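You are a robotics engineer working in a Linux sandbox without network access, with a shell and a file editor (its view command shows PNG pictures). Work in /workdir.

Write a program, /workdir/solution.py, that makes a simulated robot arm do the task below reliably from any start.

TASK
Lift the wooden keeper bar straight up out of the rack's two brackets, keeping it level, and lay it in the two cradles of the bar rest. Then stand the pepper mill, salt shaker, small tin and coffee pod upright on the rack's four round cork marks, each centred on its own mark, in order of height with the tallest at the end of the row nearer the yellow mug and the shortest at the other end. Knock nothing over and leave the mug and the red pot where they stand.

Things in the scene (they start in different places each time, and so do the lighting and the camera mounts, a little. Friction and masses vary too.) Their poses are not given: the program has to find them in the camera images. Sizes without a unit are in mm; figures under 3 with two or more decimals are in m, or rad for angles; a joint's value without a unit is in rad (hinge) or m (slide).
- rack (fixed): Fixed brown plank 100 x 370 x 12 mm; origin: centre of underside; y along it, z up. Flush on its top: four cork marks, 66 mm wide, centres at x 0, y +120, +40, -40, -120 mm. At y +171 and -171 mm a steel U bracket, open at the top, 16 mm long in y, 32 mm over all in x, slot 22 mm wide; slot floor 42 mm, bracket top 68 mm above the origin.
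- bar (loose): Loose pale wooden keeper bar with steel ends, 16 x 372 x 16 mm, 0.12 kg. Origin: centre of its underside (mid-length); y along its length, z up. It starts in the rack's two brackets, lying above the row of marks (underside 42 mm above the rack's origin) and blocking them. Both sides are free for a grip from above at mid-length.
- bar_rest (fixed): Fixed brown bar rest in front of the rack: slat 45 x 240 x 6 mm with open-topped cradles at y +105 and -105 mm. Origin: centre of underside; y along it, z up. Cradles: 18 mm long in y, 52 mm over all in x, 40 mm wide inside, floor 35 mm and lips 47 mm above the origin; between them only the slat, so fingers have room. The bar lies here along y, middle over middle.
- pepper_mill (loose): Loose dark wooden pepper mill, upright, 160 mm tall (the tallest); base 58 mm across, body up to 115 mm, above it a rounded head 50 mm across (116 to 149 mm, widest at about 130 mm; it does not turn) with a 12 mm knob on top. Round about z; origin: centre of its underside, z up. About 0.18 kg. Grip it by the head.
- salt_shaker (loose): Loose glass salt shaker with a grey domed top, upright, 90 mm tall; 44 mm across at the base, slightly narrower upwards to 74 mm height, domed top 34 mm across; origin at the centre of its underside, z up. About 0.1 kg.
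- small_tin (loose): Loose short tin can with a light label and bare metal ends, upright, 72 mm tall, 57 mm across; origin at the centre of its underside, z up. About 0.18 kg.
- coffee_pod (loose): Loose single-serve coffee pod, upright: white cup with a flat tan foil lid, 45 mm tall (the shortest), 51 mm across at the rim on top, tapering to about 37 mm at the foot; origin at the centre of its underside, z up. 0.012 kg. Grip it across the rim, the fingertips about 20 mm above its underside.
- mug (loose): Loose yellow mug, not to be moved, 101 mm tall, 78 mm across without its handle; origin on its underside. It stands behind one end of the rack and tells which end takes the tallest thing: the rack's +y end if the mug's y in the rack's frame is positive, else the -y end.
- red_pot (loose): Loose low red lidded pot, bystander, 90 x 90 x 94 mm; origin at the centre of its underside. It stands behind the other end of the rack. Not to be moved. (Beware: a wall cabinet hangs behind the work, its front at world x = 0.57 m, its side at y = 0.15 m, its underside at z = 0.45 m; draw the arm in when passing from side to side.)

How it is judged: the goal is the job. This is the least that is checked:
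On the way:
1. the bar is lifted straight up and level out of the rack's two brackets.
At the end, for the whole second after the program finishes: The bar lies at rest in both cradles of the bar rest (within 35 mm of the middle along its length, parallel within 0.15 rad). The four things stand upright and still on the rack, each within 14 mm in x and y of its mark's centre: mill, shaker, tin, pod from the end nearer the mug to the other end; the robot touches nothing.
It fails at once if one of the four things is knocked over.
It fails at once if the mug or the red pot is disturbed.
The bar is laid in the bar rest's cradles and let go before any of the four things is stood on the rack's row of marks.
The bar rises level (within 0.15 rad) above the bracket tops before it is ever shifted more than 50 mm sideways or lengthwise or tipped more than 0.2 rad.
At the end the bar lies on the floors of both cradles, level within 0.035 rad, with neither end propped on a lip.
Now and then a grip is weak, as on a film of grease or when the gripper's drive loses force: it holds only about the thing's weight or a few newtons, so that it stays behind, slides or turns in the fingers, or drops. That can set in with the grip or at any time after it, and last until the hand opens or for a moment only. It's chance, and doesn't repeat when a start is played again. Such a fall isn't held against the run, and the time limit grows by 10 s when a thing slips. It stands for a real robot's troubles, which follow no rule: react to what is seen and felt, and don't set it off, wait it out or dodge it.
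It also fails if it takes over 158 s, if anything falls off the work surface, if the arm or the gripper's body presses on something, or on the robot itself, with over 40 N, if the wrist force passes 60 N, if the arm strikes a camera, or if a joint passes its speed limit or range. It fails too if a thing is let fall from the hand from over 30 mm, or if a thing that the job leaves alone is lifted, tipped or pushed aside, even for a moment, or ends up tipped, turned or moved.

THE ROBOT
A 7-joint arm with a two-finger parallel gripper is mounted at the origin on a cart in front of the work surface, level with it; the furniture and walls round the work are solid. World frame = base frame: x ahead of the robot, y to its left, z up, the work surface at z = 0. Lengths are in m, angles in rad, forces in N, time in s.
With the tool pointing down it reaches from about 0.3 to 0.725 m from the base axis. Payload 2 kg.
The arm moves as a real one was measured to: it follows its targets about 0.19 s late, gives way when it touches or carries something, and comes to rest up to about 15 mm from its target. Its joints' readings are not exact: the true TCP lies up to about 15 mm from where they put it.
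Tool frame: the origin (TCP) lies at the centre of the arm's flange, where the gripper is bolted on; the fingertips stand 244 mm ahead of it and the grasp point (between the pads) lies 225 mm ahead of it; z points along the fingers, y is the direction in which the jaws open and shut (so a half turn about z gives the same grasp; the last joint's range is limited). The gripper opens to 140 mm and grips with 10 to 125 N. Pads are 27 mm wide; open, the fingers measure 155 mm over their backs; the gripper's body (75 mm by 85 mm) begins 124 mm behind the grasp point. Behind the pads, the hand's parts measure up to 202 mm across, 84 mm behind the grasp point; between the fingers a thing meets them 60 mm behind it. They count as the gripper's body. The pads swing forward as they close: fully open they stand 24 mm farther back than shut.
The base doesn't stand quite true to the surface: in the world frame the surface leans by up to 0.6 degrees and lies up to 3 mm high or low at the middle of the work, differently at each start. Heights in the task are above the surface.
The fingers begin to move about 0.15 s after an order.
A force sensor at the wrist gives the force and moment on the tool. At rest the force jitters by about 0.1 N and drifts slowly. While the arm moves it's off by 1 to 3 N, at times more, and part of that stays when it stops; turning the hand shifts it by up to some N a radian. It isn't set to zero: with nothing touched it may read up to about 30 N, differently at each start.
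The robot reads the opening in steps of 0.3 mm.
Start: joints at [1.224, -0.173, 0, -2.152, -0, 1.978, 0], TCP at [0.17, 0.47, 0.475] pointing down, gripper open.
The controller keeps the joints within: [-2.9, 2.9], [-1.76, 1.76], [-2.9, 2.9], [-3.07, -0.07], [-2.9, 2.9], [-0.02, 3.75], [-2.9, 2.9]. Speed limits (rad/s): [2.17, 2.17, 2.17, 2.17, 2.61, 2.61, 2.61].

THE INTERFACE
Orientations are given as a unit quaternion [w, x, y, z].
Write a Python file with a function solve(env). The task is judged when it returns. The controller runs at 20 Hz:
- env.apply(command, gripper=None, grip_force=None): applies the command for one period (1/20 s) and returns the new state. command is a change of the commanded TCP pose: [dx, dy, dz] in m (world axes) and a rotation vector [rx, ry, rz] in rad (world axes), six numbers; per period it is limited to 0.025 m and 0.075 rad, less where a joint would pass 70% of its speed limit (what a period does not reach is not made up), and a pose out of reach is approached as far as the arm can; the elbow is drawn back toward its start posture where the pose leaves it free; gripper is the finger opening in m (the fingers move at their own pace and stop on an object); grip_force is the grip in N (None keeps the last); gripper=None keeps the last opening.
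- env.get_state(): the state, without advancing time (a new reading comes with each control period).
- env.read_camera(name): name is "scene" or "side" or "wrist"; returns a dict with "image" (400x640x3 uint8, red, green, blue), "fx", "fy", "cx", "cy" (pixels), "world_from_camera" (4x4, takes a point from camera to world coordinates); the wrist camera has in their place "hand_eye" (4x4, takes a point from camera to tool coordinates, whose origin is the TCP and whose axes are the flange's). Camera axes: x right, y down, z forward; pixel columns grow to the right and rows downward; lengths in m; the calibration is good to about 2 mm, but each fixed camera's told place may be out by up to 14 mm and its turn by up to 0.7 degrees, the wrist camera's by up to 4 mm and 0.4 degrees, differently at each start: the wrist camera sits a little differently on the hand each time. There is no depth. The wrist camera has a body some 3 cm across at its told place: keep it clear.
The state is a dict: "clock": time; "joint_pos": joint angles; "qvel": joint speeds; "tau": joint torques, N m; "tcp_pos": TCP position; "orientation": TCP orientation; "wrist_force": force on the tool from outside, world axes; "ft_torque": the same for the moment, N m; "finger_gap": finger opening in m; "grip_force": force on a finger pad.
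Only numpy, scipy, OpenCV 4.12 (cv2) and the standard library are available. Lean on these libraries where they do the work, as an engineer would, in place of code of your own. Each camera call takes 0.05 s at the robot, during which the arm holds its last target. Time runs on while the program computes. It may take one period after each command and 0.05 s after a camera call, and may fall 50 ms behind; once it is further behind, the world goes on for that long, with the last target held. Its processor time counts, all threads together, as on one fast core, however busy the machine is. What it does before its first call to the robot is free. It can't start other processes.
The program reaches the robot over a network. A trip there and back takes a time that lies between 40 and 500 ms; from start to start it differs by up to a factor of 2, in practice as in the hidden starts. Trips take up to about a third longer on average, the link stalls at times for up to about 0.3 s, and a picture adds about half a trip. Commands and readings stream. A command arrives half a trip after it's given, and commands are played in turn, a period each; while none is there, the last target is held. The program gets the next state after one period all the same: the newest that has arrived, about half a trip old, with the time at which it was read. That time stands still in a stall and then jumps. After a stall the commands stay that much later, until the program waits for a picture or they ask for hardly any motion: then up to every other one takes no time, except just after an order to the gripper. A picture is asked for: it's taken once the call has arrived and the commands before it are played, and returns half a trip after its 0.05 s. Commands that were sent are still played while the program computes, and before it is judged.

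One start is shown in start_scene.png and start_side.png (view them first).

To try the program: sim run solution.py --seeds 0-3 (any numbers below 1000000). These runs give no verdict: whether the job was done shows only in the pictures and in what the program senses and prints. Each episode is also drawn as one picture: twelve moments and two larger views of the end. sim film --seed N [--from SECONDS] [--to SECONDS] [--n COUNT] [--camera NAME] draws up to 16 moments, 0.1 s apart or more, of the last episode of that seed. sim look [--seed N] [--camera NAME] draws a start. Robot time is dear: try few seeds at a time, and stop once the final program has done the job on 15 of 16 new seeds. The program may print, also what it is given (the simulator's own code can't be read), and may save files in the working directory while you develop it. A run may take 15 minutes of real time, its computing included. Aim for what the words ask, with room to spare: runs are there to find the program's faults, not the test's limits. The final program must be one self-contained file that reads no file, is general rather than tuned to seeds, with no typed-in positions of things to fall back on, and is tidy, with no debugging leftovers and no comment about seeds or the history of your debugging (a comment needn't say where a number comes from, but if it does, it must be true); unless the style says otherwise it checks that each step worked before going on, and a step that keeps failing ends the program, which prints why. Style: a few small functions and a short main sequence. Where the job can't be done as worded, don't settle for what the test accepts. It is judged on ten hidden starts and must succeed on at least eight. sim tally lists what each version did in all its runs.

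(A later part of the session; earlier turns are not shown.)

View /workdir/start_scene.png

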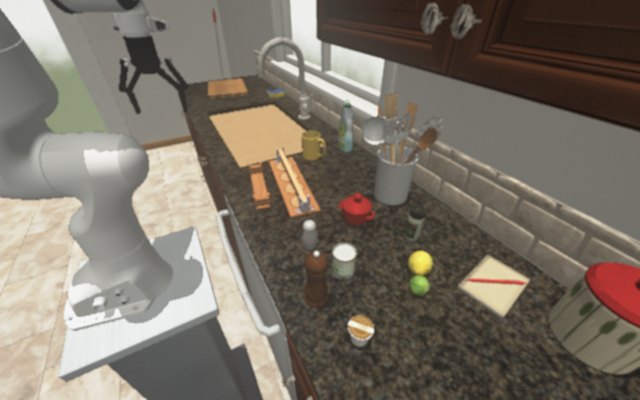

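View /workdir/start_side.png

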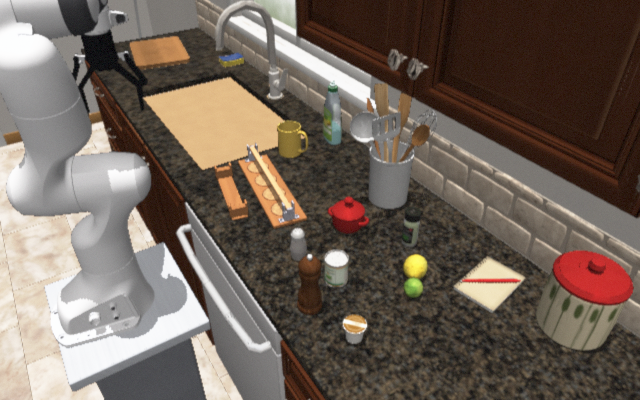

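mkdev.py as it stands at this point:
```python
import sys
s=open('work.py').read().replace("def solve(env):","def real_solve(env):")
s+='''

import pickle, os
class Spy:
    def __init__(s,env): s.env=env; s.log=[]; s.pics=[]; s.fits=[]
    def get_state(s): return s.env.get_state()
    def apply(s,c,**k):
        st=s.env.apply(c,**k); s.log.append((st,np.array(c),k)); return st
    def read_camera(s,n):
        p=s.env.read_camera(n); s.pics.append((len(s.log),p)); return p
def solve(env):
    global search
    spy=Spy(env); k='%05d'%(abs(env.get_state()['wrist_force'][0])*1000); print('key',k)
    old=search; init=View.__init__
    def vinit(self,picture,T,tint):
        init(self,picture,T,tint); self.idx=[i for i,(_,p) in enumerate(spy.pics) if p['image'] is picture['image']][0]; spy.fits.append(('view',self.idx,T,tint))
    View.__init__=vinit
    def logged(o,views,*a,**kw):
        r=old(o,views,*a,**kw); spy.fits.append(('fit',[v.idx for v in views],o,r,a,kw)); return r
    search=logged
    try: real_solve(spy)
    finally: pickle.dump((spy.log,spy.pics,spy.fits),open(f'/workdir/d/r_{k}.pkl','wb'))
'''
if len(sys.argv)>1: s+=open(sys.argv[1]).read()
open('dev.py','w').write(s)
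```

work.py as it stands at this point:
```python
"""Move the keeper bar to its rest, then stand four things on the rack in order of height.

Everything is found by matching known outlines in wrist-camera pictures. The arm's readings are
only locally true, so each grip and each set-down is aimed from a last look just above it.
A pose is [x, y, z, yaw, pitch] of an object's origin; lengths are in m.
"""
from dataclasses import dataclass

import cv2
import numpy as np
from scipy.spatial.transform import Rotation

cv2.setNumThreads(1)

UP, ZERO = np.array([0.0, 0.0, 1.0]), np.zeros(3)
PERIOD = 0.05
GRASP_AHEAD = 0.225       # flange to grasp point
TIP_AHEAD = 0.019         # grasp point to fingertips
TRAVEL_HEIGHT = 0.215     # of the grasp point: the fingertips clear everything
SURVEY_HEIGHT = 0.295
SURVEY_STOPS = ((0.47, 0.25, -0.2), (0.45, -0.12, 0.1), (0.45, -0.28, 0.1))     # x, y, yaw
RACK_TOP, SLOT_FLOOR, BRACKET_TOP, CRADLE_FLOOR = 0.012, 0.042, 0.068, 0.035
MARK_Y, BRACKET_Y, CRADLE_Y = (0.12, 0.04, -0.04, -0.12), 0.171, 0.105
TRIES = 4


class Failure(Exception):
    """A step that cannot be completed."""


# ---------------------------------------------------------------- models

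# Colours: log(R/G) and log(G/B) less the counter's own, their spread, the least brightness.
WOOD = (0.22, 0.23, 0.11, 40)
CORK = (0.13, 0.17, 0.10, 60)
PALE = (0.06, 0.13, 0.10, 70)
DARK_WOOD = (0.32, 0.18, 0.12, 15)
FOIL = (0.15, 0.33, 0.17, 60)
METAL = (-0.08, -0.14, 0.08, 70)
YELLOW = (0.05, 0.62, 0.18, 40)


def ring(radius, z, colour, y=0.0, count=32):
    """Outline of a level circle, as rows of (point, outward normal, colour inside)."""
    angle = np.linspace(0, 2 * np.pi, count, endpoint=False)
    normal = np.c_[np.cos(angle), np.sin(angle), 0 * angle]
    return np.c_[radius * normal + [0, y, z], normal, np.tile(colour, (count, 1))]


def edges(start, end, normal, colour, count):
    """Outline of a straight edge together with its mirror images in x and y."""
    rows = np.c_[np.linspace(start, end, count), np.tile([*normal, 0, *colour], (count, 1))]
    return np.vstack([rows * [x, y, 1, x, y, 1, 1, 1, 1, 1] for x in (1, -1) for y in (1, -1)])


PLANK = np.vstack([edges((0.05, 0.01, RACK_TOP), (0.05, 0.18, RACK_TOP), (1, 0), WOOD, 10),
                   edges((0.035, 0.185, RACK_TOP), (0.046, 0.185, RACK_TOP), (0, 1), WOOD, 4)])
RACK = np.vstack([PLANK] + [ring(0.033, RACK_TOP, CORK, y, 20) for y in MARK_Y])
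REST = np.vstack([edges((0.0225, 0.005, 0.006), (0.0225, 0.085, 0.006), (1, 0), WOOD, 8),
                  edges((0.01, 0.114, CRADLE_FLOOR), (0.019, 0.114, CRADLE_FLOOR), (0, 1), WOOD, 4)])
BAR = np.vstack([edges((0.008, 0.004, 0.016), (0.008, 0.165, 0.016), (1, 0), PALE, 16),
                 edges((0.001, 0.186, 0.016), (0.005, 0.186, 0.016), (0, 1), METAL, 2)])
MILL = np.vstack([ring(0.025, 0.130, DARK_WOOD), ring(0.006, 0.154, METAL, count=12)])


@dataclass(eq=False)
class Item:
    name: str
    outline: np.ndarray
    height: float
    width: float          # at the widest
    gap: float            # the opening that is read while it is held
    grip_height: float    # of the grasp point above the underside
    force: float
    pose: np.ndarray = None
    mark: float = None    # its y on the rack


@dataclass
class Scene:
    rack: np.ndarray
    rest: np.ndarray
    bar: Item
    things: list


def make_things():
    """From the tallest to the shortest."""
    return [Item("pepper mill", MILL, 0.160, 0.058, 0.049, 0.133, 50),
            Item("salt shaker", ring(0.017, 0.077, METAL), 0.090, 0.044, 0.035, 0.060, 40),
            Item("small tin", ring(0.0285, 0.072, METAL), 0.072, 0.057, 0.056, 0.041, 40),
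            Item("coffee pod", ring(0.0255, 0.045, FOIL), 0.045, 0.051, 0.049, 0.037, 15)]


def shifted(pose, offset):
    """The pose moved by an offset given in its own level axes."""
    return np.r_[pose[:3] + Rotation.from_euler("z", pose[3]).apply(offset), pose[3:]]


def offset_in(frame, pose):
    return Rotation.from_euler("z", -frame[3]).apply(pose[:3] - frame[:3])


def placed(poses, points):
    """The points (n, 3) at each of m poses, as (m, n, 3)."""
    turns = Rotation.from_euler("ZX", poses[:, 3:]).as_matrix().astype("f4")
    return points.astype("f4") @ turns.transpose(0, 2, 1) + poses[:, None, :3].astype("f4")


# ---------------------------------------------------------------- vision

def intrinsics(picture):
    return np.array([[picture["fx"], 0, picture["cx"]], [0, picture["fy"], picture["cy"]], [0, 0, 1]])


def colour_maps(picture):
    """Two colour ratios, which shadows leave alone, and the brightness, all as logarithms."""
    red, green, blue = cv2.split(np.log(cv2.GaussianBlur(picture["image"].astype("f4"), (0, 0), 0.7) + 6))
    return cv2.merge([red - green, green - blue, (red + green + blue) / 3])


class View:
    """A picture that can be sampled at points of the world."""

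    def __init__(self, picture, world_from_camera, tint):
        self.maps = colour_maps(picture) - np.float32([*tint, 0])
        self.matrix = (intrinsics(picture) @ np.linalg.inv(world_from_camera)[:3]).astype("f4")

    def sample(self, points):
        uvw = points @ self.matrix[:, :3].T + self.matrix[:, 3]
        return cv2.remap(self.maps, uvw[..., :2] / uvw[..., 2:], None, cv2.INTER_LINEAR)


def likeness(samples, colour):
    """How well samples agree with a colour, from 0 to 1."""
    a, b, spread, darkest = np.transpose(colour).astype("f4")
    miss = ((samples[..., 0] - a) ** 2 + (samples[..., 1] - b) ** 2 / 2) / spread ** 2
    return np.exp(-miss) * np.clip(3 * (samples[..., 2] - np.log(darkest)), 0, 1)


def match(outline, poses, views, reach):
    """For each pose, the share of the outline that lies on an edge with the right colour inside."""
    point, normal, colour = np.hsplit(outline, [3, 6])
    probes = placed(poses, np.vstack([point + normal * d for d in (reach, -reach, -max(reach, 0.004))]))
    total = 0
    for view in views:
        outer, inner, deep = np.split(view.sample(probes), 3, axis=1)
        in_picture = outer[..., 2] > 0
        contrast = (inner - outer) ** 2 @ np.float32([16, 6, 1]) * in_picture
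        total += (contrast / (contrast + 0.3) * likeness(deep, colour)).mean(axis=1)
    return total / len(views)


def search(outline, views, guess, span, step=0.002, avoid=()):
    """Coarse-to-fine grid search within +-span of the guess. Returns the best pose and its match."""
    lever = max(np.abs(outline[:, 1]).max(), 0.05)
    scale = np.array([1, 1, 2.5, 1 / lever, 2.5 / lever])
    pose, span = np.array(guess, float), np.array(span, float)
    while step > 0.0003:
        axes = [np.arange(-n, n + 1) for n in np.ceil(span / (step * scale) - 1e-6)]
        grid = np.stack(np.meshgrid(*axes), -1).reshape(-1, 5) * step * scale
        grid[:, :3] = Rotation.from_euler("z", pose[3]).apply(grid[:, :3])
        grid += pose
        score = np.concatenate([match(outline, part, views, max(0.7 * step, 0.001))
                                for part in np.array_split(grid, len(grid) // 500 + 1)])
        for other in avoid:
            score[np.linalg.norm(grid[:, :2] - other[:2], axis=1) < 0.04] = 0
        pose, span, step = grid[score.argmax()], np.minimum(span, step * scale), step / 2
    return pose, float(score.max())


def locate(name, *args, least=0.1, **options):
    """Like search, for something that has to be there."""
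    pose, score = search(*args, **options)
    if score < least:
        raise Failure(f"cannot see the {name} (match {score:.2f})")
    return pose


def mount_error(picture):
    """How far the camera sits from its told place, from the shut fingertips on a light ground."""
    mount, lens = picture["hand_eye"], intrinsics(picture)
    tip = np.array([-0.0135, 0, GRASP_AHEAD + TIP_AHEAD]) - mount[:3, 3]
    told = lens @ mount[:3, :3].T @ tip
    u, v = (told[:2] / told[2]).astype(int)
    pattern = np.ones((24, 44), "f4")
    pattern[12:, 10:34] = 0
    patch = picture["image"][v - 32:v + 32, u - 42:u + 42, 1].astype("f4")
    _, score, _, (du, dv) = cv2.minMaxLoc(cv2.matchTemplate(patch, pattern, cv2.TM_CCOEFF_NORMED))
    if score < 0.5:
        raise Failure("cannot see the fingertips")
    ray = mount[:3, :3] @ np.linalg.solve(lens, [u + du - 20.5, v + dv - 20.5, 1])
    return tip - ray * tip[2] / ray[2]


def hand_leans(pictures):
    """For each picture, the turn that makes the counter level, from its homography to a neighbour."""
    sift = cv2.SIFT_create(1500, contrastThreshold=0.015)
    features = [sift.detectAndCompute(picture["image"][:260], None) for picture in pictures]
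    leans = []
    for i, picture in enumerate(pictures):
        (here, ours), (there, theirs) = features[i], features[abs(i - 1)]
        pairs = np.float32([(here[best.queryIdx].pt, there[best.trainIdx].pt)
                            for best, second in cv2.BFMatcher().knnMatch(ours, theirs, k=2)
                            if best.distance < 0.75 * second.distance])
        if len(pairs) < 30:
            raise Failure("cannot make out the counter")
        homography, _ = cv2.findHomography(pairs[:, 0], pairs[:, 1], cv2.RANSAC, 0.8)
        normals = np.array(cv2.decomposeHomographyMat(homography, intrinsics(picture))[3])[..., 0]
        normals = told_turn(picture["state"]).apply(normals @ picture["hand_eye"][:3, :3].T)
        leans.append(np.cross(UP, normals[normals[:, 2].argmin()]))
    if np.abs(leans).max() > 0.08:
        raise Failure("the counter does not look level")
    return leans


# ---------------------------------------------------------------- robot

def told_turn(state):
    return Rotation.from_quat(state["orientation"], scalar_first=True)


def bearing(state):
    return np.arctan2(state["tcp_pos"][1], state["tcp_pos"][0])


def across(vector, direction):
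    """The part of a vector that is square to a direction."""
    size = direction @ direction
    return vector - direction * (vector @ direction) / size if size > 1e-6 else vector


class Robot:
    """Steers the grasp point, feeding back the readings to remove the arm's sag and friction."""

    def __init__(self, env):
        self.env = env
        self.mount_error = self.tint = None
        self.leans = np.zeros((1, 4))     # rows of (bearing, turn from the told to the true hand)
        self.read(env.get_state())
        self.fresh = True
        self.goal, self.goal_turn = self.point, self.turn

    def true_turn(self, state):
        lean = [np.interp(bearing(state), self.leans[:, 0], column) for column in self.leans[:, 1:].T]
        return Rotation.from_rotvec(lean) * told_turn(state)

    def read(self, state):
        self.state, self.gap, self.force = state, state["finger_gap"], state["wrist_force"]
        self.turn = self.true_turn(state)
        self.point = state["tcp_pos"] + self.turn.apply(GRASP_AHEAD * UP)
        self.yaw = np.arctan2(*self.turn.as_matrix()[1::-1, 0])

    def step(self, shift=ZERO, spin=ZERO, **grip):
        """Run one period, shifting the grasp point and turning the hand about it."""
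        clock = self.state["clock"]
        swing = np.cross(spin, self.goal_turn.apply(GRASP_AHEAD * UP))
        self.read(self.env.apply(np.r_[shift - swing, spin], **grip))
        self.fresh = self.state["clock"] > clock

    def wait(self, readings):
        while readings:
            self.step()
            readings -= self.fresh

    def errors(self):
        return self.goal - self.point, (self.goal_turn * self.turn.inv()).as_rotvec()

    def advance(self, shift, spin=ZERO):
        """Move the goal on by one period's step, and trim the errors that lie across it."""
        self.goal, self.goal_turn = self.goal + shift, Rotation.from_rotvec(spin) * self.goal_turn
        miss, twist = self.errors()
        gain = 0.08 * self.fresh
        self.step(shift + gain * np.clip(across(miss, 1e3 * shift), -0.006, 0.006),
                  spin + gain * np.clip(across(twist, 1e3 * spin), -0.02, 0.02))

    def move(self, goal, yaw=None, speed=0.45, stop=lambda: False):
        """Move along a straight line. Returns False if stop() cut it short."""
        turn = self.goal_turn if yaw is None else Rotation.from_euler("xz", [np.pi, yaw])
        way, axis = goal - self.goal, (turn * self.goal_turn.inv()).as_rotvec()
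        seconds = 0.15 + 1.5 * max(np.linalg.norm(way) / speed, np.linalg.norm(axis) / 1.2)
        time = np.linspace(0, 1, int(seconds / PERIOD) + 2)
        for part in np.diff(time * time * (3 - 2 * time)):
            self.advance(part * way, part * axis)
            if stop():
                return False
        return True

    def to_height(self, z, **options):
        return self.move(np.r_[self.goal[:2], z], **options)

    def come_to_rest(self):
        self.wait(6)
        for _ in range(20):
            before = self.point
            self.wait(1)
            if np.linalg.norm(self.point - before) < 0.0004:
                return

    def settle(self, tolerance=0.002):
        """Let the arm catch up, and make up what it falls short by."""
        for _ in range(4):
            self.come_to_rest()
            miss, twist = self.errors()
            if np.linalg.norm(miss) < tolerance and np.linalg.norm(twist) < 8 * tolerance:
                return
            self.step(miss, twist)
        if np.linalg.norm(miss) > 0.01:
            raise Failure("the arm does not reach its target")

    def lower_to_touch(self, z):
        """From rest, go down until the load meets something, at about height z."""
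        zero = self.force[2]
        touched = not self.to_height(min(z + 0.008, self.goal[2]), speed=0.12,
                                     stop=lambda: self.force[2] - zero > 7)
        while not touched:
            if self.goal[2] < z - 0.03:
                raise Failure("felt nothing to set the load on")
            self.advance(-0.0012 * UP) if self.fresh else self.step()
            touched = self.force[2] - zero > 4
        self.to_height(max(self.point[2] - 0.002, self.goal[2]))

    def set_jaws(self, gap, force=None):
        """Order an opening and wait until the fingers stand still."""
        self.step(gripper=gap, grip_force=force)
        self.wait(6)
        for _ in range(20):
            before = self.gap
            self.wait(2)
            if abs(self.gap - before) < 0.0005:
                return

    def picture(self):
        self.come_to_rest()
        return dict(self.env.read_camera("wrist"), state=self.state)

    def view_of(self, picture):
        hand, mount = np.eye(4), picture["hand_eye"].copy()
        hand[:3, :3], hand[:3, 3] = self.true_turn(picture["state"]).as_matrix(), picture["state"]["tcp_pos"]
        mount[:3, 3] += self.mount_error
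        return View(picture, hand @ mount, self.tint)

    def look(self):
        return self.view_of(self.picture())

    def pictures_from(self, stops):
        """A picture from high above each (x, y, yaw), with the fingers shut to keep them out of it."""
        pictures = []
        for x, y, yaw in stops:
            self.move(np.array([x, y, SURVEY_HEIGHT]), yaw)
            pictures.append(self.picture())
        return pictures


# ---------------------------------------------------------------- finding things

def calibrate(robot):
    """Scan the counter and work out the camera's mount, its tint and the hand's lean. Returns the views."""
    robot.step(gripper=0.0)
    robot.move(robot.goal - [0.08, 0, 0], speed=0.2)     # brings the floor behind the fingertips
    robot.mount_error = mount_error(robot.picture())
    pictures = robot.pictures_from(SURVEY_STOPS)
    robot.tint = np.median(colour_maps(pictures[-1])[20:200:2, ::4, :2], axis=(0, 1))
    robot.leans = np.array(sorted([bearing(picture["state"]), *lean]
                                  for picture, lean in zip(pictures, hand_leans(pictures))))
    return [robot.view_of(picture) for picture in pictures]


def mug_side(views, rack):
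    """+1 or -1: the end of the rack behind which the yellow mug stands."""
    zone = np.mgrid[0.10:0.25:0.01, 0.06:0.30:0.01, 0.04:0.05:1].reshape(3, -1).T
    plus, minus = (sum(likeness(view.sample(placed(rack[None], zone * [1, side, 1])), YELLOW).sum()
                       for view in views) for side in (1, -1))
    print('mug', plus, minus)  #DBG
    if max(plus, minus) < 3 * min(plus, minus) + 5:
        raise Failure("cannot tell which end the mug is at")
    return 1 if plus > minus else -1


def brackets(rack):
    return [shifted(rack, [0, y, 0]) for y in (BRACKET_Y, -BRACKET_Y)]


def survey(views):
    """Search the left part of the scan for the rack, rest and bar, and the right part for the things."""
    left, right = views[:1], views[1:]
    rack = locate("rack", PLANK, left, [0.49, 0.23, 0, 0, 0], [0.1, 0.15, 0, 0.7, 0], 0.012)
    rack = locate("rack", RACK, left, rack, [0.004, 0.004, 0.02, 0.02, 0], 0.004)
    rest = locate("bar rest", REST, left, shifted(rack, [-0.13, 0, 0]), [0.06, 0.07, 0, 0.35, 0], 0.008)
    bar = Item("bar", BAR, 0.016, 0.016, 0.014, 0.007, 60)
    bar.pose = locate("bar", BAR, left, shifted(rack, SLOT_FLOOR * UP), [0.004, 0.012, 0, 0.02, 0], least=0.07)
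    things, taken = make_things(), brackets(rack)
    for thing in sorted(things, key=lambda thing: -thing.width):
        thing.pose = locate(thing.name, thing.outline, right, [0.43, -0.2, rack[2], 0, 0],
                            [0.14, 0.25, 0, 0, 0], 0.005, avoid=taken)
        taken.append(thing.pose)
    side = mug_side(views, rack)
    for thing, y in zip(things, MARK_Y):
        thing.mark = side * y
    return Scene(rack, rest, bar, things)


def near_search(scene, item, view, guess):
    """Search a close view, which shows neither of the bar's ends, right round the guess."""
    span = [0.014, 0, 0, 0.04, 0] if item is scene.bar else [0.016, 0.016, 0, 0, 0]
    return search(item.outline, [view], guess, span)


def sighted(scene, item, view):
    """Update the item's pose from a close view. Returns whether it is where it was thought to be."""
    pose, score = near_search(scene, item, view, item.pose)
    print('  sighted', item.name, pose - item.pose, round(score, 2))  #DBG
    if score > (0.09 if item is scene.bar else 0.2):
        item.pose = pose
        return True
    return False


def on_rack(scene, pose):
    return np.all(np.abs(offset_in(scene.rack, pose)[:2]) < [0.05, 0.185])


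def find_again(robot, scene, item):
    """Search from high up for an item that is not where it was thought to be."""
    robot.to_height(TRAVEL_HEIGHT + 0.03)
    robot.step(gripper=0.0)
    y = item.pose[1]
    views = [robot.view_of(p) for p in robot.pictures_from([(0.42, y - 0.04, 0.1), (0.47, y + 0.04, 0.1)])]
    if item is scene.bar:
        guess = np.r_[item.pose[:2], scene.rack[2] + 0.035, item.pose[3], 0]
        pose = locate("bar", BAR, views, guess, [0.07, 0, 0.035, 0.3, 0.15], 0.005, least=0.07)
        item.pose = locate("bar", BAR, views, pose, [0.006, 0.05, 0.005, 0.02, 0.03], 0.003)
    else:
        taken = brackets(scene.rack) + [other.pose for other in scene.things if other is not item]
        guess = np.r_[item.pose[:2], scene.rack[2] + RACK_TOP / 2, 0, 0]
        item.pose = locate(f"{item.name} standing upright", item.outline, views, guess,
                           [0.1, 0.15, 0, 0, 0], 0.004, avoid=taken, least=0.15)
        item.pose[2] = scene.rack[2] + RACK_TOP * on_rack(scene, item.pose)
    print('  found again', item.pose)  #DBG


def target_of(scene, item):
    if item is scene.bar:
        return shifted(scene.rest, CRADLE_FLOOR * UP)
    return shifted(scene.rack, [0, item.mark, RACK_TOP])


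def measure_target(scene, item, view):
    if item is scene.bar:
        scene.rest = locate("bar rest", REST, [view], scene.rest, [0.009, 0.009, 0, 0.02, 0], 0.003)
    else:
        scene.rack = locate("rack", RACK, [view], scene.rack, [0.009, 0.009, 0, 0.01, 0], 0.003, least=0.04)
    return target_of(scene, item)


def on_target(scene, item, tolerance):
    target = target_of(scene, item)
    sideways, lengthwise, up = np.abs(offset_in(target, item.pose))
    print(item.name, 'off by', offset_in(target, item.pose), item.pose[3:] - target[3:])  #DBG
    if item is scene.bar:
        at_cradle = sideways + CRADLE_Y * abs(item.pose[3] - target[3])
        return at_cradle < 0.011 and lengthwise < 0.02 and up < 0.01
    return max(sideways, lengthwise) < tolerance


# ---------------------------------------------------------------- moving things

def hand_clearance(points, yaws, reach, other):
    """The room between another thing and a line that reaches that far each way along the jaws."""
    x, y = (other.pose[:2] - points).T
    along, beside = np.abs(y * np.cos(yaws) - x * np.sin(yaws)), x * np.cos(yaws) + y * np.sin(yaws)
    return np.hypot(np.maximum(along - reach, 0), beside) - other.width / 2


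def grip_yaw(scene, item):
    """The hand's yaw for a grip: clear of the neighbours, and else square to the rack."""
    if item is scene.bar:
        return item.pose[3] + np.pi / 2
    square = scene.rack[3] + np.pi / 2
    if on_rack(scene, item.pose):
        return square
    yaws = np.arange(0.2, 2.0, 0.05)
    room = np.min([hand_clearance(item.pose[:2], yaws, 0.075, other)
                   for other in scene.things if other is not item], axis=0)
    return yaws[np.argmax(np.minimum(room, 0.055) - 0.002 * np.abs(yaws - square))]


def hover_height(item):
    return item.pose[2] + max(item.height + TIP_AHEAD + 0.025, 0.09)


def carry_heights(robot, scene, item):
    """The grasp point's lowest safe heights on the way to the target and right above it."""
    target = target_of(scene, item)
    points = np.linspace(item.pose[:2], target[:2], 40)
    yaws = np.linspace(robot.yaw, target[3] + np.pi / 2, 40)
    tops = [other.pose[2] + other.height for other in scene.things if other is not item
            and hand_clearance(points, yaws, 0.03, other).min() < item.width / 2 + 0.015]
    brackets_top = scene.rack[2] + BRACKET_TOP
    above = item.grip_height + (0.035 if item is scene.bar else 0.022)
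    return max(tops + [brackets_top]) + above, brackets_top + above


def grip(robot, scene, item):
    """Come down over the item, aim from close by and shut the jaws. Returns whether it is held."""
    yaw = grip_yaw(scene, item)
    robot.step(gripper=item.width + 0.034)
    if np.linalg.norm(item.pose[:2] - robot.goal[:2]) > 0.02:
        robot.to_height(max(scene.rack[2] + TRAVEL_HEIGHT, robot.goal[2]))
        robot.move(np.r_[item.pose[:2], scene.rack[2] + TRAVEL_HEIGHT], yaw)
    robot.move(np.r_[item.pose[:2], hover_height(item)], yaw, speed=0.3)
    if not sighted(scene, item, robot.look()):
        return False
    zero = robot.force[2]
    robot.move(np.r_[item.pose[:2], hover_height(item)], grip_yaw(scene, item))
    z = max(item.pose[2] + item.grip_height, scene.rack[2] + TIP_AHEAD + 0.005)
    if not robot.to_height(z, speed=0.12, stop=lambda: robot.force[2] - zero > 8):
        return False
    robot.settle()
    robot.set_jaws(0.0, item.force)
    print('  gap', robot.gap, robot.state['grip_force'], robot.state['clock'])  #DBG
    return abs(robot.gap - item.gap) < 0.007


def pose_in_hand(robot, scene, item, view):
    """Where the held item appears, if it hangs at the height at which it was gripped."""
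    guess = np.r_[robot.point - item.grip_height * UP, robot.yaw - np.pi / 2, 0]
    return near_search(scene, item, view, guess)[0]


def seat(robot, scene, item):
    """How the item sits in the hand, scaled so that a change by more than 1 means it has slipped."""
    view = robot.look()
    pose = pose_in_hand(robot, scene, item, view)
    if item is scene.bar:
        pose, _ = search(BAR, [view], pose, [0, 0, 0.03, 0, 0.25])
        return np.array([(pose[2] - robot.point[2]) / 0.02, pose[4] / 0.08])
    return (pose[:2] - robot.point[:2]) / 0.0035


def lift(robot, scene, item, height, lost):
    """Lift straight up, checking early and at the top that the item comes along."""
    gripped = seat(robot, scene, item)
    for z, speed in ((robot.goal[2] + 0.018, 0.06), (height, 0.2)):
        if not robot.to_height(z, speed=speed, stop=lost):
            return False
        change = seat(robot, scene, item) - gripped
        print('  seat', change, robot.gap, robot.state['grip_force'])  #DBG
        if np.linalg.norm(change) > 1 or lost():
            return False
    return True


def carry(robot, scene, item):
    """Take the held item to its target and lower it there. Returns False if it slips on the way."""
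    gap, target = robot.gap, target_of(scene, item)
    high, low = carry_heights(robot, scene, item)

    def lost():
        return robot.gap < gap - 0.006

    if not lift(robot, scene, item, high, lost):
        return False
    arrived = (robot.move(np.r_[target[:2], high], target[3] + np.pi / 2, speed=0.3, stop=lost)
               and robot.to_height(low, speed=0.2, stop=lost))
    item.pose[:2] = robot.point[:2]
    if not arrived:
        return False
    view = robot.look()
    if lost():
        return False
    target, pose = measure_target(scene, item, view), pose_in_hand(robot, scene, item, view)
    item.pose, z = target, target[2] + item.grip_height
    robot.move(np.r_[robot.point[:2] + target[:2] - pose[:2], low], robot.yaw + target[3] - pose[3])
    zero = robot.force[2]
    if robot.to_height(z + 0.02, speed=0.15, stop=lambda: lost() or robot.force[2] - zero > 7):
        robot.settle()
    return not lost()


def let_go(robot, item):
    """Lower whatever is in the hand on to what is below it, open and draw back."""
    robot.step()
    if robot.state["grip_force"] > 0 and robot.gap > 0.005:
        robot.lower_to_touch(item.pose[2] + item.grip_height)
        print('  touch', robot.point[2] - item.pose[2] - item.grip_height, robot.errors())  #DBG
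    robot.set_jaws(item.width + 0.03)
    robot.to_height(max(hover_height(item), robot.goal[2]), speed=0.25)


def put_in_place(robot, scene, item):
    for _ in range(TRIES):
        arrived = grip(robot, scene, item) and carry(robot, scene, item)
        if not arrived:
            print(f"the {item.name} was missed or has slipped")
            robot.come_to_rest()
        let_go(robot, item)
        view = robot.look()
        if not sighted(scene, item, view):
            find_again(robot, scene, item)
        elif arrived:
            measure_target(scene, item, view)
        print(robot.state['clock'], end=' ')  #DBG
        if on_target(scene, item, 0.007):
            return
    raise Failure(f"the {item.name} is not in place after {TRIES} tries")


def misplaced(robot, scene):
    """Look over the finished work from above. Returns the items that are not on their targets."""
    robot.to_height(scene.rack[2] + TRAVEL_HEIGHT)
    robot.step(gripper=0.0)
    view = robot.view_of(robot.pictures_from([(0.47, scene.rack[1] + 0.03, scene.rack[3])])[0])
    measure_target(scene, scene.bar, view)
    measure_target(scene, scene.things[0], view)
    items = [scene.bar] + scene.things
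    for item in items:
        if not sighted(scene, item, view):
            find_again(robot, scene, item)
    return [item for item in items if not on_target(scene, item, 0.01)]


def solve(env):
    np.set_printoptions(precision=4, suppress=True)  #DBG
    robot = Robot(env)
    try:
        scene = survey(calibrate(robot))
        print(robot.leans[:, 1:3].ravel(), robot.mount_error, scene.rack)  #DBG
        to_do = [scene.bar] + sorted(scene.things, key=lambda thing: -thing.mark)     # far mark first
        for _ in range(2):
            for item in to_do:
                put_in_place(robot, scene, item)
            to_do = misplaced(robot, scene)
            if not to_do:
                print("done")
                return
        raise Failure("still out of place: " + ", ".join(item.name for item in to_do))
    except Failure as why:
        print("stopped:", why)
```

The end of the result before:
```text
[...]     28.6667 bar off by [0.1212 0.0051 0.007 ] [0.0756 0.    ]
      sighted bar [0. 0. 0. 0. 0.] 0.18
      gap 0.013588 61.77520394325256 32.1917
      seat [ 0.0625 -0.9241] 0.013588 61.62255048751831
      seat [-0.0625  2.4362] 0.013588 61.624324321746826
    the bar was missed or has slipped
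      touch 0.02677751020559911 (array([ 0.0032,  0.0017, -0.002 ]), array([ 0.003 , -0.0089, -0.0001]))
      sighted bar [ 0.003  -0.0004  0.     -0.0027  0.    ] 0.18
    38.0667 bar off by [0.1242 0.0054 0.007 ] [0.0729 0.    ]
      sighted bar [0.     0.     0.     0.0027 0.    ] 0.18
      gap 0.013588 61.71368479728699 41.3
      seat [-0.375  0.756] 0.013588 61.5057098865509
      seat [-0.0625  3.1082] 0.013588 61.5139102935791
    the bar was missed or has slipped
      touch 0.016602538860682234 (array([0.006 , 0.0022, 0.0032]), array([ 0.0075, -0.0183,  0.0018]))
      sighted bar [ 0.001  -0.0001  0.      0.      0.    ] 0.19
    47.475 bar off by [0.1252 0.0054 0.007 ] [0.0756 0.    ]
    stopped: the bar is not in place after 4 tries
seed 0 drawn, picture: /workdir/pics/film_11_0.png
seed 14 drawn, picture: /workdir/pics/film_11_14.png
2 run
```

```bash
cd /workdir; python3 -c "
import pickle,numpy as np
np.set_printoptions(precision=4,suppress=True)
l,p,f=pickle.load(open('d/r_09024.pkl','rb'))
for s,c,k in l:
  if 23.6<s['clock']<27.2: print(round(s['clock'],2),s['tcp_pos'],round(s['finger_gap'],4),round(s['grip_force'],1),s['wrist_force'].round(1),k)
" | awk 'NR%2==0'; sim film --seed 14 --from 24 --to 27 --n 8 --camera side
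```

```text
23.69 [0.5047 0.2099 0.2753] 0.0499 0.0 [ 9.2  7.1 -3.9] {}
23.79 [0.5047 0.2099 0.2752] 0.0499 0.0 [ 9.3  7.2 -4. ] {}
23.89 [0.5047 0.2099 0.2752] 0.0379 0.0 [ 9.1  7.  -3.6] {}
23.99 [0.505  0.2099 0.2754] 0.0139 48.2 [9.  6.4 1.4] {}
24.09 [0.5052 0.2096 0.2756] 0.0136 61.2 [ 9.4  6.8 -1.4] {}
24.19 [0.5052 0.2096 0.2756] 0.0136 61.1 [ 9.2  7.1 -2.4] {}
24.29 [0.5051 0.2096 0.2754] 0.0155 10.3 [ 8.9  7.1 -3.5] {}
24.4 [0.5051 0.2096 0.2753] 0.0158 3.5 [ 9.2  6.9 -3.9] {}
24.49 [0.5051 0.2096 0.2753] 0.0158 3.5 [ 9.   6.9 -3.9] {}
24.77 [0.5051 0.2096 0.2753] 0.0158 3.5 [ 9.1  6.8 -3.8] {}
24.88 [0.5051 0.2096 0.2753] 0.0158 3.5 [ 9.2  7.  -3.6] {}
24.98 [0.5051 0.2096 0.2753] 0.0158 3.5 [ 9.2  7.  -3.9] {}
25.07 [0.505  0.2097 0.2753] 0.0158 3.5 [ 9.3  6.8 -3.9] {}
25.18 [0.505  0.2097 0.2754] 0.0158 3.4 [ 9.2  7.  -4.4] {}
25.27 [0.505  0.21   0.2765] 0.0158 3.3 [ 9.3  7.3 -4.9] {}
25.37 [0.5051 0.2104 0.2787] 0.0158 3.1 [ 8.7  6.1 -5.5] {}
25.38 [0.5052 0.2104 0.2792] 0.0158 3.1 [ 8.4  6.2 -5.5] {}
25.56 [0.5054 0.2109 0.2838] 0.0158 2.8 [ 8.5  6.7 -4.8] {}
25.68 [0.5055 0.2109 0.285 ] 0.0158 3.4 [ 8.6  6.9 -4.4] {}
25.94 [0.5055 0.2109 0.285 ] 0.0158 3.4 [ 8.7  7.  -4.3] {}
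26.04 [0.5055 0.2109 0.285 ] 0.0158 3.4 [ 8.8  7.2 -4.5] {}
26.14 [0.5055 0.2109 0.2852] 0.0158 3.4 [ 9.   7.3 -4.9] {}
26.24 [0.5052 0.2106 0.2874] 0.0158 3.4 [ 9.7  7.8 -5.3] {}
26.35 [0.5054 0.2104 0.295 ] 0.0158 3.4 [ 9.7  7.2 -5. ] {}
26.44 [0.5058 0.2105 0.3056] 0.0114 0.0 [ 8.4  7.7 -5.3] {}
26.53 [0.506  0.2105 0.3174] 0.0 0.0 [ 8.4  8.1 -3.7] {}
26.64 [0.5055 0.2104 0.3277] 0.0 0.0 [ 9.7  8.  -2.8] {}
26.74 [0.505  0.2102 0.3315] 0.0 0.0 [ 8.5  6.8 -3.5] {}
27.02 [0.5048 0.2102 0.3317] 0.0 0.0 [ 8.6  7.1 -4.3] {}
27.12 [0.5048 0.2102 0.3317] 0.0 0.0 [ 8.7  7.  -4.3] {}
picture: /workdir/pics/part_0_14.png
```

```bash
cd /workdir; python3 - <<'E'
s=open('work.py').read()
a=s.index("def pose_in_hand(");b=s.index("def misplaced(")
s=s[:a]+'''def seat(robot, scene, item, view):
    """Where the held item appears to be in x and y from the grasp point, in the hand's level axes."""
    if item is scene.bar:     # the flat pads centre it and square it
        return np.zeros(3)
    hand = np.r_[robot.point - item.grip_height * UP, robot.yaw, 0]
    return offset_in(hand, near_search(scene, item, view, hand)[0])


def carry(robot, scene, item):
    """Take the held item to just above its target, or as far as the grip allows.

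    Afterwards item.pose is where to set it down, or about where it was lost.
    """
    gap, gripped = robot.gap, seat(robot, scene, item, robot.look())
    high, low = carry_heights(robot, scene, item)

    def lost():
        return robot.gap < gap - 0.006

    def failing():
        return lost() or robot.state["grip_force"] < item.force / 2

    def slipped(view):
        print('  seat', gripped, seat(robot, scene, item, view) - gripped, robot.gap, robot.state['grip_force'])  #DBG
        return failing() or np.linalg.norm(seat(robot, scene, item, view) - gripped) > SLIP

    if failing() or not robot.to_height(robot.goal[2] + 0.022, speed=0.07, stop=failing) or slipped(robot.look()):
        return False
    if item is scene.bar:     # once out of its narrow slots it is better carried on than put back
        if not robot.to_height(high, speed=0.15, stop=lost):
            return False
        robot.come_to_rest()
    elif not robot.to_height(high, speed=0.2, stop=failing) or slipped(robot.look()):
        return False
    target = target_of(scene, item)
    if not (robot.move(np.r_[target[:2], high], target[3] + np.pi / 2, speed=0.3, stop=lost)
            and robot.to_height(low, speed=0.2, stop=lost)):
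        item.pose[:2] = robot.point[:2]
        return False
    view = robot.look()
    item.pose = target = measure_target(scene, item, view)
    aim = shifted(np.r_[target[:3], target[3] + np.pi / 2, 0], -gripped)
    robot.move(np.r_[aim[:2], low], aim[3])
    zero = robot.force[2]
    if robot.to_height(target[2] + item.grip_height + 0.02, speed=0.05 if slipped(view) else 0.15,
                       stop=lambda: lost() or robot.force[2] - zero > 7):
        robot.settle()
    return not lost()


def set_down(robot, item):
    """Lower the item on to what is below it. Returns False if the hand is empty."""
    if robot.gap < 0.005:
        return False
    robot.lower_to_touch(item.pose[2] + item.grip_height)
    print('  touch', robot.point[2] - item.pose[2] - item.grip_height, robot.errors())  #DBG
    return robot.gap > 0.005


def put_in_place(robot, scene, item):
    for _ in range(TRIES):
        arrived = stood = False
        if grip(robot, scene, item):
            arrived = carry(robot, scene, item)
            if not arrived:
                print(f"the {item.name} has slipped")
                robot.come_to_rest()
            stood = set_down(robot, item)
        robot.set_jaws(item.width + 0.03)
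        robot.to_height(max(hover_height(item), robot.goal[2]), speed=0.25)
        view = robot.look()
        if not (stood and sighted(scene, item, view)):
            find_again(robot, scene, item)
        elif arrived:
            measure_target(scene, item, view)
        print(robot.state['clock'], end=' ')  #DBG
        if on_target(scene, item, 0.007):
            return
    raise Failure(f"the {item.name} is not in place after {TRIES} tries")


'''+s[b:]
s=s.replace('''        while not touched:
            if self.goal[2] < z - 0.03:
                raise Failure("felt nothing to set the load on")
''','''        while not touched and self.goal[2] > z - 0.02:     # a weak grip slides on without a push back
''')
s=s.replace("TRIES = 4\n","SLIP = 0.0035             # apparent shift in the hand that counts as a slip\nTRIES = 4\n")
s=s.replace("self.to_height(max(self.point[2] - 0.002, self.goal[2]))","self.to_height(max(self.point[2] - 0.002, self.goal[2]))")
open('work.py','w').write(s)
E
python3 mkdev.py; sim run dev.py --seeds 0,14
```

```text
seed 0: ran (125.13 s, 0.33 s of it while the program computed)
  peaks (forces smoothed over 0.04 s; joint_speed as a share of its limit): {'wrist_N': 39.06, 'joint_speed': 0.91}
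  printed:
    key 07281
    mug 0.52513313 115.84685
    [0.0228 0.0063 0.0156 0.0155 0.0051 0.0211] [-0.002   0.0022  0.    ] [ 0.5037  0.201   0.0087 -0.4041  0.    ]
      sighted bar [-0.0005  0.0002  0.      0.0081  0.    ] 0.16
      gap 0.013271999999999999 61.74177289009094 13.6833
      seat [0. 0. 0.] [0. 0. 0.] 0.013271999999999999 61.383594274520874
      seat [0. 0. 0.] [0. 0. 0.] 0.013271999999999999 61.40172243118286
      touch 0.001958114657894152 (array([-0.0034, -0.0019, -0.0019]), array([-0.0006,  0.0031,  0.0003]))
      sighted bar [ 0.0022 -0.0011  0.      0.      0.    ] 0.3
    23.7 bar off by [ 0.0021 -0.0007  0.    ] [0.0066 0.    ]
      sighted coffee pod [-0.001   0.0025  0.      0.      0.    ] 0.45
      gap 0.085004 0.0 31.2417
      found again [ 0.4519 -0.236   0.0087  0.      0.    ]
    36.2167 coffee pod off by [ 0.1242 -0.5422 -0.012 ] [0.4041 0.    ]
      sighted coffee pod [0.001 0.002 0.    0.    0.   ] 0.4
      gap 0.048979999999999996 14.91349198127864 41.4
      seat [0.0005 0.001  0.    ] [-0.0005 -0.      0.    ] 0.048979999999999996 14.905265975394286
      seat [0.0005 0.001  0.    ] [-0. -0.  0.] 0.048979999999999996 14.908730324241333
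      seat [0.0005 0.001  0.    ] [0.     0.0025 0.    ] 0.048979999999999996 14.911371523048729
      touch 0.0030619259254253683 (array([ 0.003 ,  0.0019, -0.002 ]), array([-0.001 ,  0.0029,  0.0001]))
      sighted coffee pod [-0.0016  0.0001  0.      0.      0.    ] 0.43
    53.6833 coffee pod off by [-0.0029 -0.0016  0.    ] [-0.0041  0.    ]
      sighted small tin [ 0.0005 -0.0015  0.      0.      0.    ] 0.4
      gap 0.055931999999999996 40.9392560667402 60.8333
      seat [-0.0035  0.001   0.    ] [0.0005 0.0005 0.    ] 0.055931999999999996 40.79289793968201
      seat [-0.0035  0.001   0.    ] [0. 0. 0.] 0.055931999999999996 40.79439461231232
      seat [-0.0035  0.001   0.    ] [-0.      0.0005  0.    ] 0.055931999999999996 40.77944755554199
      touch 0.003927577562327561 (array([-0.0017,  0.0017, -0.0018]), array([0.0079, 0.0058, 0.0028]))
      sighted small tin [ 0.0036 -0.0004  0.      0.      0.    ] 0.43
    73.9667 small tin off by [0.0025 0.0006 0.    ] [-0.002  0.   ]
      sighted salt shaker [0.0005 0.003  0.     0.     0.    ] 0.37
      gap 0.078052 0.0 81.1167
      found again [ 0.4491 -0.1083  0.0087  0.      0.    ]
    86.9583 salt shaker off by [ 0.0689 -0.2695 -0.012 ] [0.3959 0.    ]
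      sighted salt shaker [0.002 0.003 0.    0.    0.   ] 0.35
      gap 0.03318 39.2037695079307 93.5167
      seat [-0.      0.0005  0.    ] [0.0005 0.0005 0.    ] 0.03318 38.792086426103786
      seat [-0.      0.0005  0.    ] [ 0.0005 -0.      0.    ] 0.03318 38.797119611191015
      seat [-0.      0.0005  0.    ] [-0.001  -0.0005  0.    ] 0.03318 38.79530870411608
      touch 0.0032285665175289247 (array([ 0.0024,  0.001 , -0.0019]), array([-0.0003,  0.0074,  0.    ]))
      sighted salt shaker [0.0013 0.0005 0.     0.     0.    ] 0.39
    104.6917 salt shaker off by [ 0.0004 -0.0001  0.    ] [0.0041 0.    ]
      sighted pepper mill [0.001  0.0005 0.     0.     0.    ] 0.53
      gap 0.044871999999999995 49.83188213780522 110.6833
      seat [-0.001   0.0005  0.    ] [0. 0. 0.] 0.044871999999999995 49.54195170896128
      seat [-0.001   0.0005  0.    ] [-0.    -0.001  0.   ] 0.044871999999999995 49.55342367407866
      seat [-0.001   0.0005  0.    ] [-0.0025 -0.0015  0.    ] 0.044871999999999995 49.552426534937695
      touch 0.0038753325488446455 (array([-0.0007, -0.0007, -0.0019]), array([-0.0003,  0.0032,  0.0007]))
      sighted pepper mill [0.0022 0.0013 0.     0.     0.    ] 0.48
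    120.7083 pepper mill off by [0.0017 0.0005 0.    ] [0.002 0.   ]
      sighted bar [ 0.0022 -0.0011  0.     -0.0054  0.    ] 0.33
      sighted pepper mill [0.0002 0.0005 0.     0.     0.    ] 0.38
      sighted salt shaker [-0.0012 -0.0017  0.      0.      0.    ] 0.29
      sighted small tin [-0.0003 -0.002   0.      0.      0.    ] 0.3
      sighted coffee pod [ 0.002 -0.003  0.     0.     0.   ] 0.31
    bar off by [0.0024 0.0027 0.    ] [0.0078 0.    ]
    pepper mill off by [0.0036 0.0014 0.    ] [0.002 0.   ]
    salt shaker off by [0.0011 0.0012 0.    ] [0.0061 0.    ]
    small tin off by [0.0035 0.002  0.    ] [0.002 0.   ]
    coffee pod off by [0.0004 0.0005 0.    ] [0. 0.]
    done
seed 14: ran (105.13 s, 0.67 s of it while the program computed)
  peaks (forces smoothed over 0.04 s; joint_speed as a share of its limit): {'wrist_N': 23.94, 'joint_speed': 0.57}
  printed:
    key 09024
    mug 1.43975 108.86792
    [0.0312 0.0088 0.0219 0.0153 0.014  0.0252] [-0.0014  0.0022  0.    ] [ 0.5058  0.2096  0.0013 -0.152   0.    ]
      sighted bar [ 0.002  -0.0003  0.      0.0027  0.    ] 0.2
      gap 0.013588 61.918301582336426 14.1083
      seat [0. 0. 0.] [0. 0. 0.] 0.013588 61.734137535095215
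      seat [0. 0. 0.] [0. 0. 0.] 0.013588 61.756943464279175
      touch 0.0003073434022026816 (array([-0.0029, -0.0008, -0.002 ]), array([-0.0003,  0.0027, -0.0107]))
      sighted bar [ 0.0034 -0.0007  0.      0.0054  0.    ] 0.39
    24.4417 bar off by [ 0.0035 -0.0019 -0.    ] [0.012 0.   ]
      sighted coffee pod [0. 0. 0. 0. 0.] 0.53
      gap 0.048664 14.88431332691107 30.8167
      seat [0.     0.0005 0.    ] [-0.  0.  0.] 0.048664 14.900762840698007
      seat [0.     0.0005 0.    ] [-0.0005 -0.      0.    ] 0.048664 14.903185335570015
      seat [0.     0.0005 0.    ] [-0.0005  0.002   0.    ] 0.048664 14.90443230170058
      touch 0.0015394763685731214 (array([-0.0017, -0.0014, -0.0019]), array([-0.0032,  0.0039, -0.0001]))
      sighted coffee pod [0.0023 0.0022 0.     0.     0.    ] 0.46
    44.125 coffee pod off by [0.001  0.0025 0.    ] [-0.0041  0.    ]
      sighted small tin [0.0015 0.001  0.     0.     0.    ] 0.42
      gap 0.056248 40.53898572921753 51.4583
      seat [-0.0015  0.0005  0.    ] [0.     0.0005 0.    ] 0.056248 40.24155914783478
      seat [-0.0015  0.0005  0.    ] [-0.  0.  0.] 0.056248 40.248218178749084
      seat [-0.0015  0.0005  0.    ] [0.0005 0.     0.    ] 0.056248 40.23543655872345
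      touch -0.001380579655639931 (array([-0.0026,  0.0005, -0.0019]), array([0.0056, 0.007 , 0.0005]))
      sighted small tin [ 0.0033 -0.0015  0.      0.      0.    ] 0.47
    64.0417 small tin off by [ 0.0027 -0.0017  0.    ] [0. 0.]
      sighted salt shaker [0.0015 0.0015 0.     0.     0.    ] 0.41
      gap 0.035392 39.406044407623995 71.025
      seat [-0.0025 -0.001   0.    ] [-0. -0.  0.] 0.035392 38.669354603243846
      seat [-0.0025 -0.001   0.    ] [-0.  0.  0.] 0.035392 38.67432356815698
      seat [-0.0025 -0.001   0.    ] [-0.0005 -0.0005  0.    ] 0.035392 38.673972125093314
      touch -0.00047871888042021193 (array([-0.0018, -0.0001, -0.002 ]), array([0.0009, 0.0049, 0.0005]))
      sighted salt shaker [0.003  0.0001 0.     0.     0.    ] 0.32
    83.825 salt shaker off by [ 0.0025 -0.001   0.    ] [-0.002  0.   ]
      sighted pepper mill [0.001  0.0015 0.     0.     0.    ] 0.53
      gap 0.045188 49.85584480296659 89.925
      seat [-0.001   0.0005  0.    ] [0.     0.0005 0.    ] 0.045188 49.55382441450979
      seat [-0.001   0.0005  0.    ] [-0. -0.  0.] 0.045188 49.56379382675209
      seat [-0.001   0.0005  0.    ] [-0.0005  0.      0.    ] 0.045188 49.58468619320911
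      touch 0.00023225058407588817 (array([ 0.0021,  0.0007, -0.002 ]), array([-0.0001,  0.0058,  0.0003]))
      sighted pepper mill [-0.0002 -0.0015  0.      0.      0.    ] 0.35
    100.2417 pepper mill off by [ 0.     -0.0015  0.    ] [0. 0.]
      sighted bar [ 0.      0.      0.     -0.0054  0.    ] 0.3
      sighted pepper mill [-0.0013 -0.0018  0.      0.      0.    ] 0.41
      sighted salt shaker [-0.0023 -0.0022  0.      0.      0.    ] 0.39
      sighted small tin [-0.0012 -0.0013  0.      0.      0.    ] 0.23
      sighted coffee pod [ 0.0005 -0.0001  0.      0.      0.    ] 0.25
    bar off by [0.0043 0.0008 0.    ] [0.0132 0.    ]
    pepper mill off by [ 0.002  -0.0039  0.    ] [0. 0.]
    salt shaker off by [ 0.003  -0.0009 -0.    ] [0.002 0.   ]
    small tin off by [ 0.0035 -0.0006 -0.    ] [0.0041 0.    ]
    coffee pod off by [ 0.0026  0.0055 -0.    ] [0.002 0.   ]
    done
seed 0 drawn, picture: /workdir/pics/film_13_0.png
seed 14 drawn, picture: /workdir/pics/film_13_14.png
2 run
```

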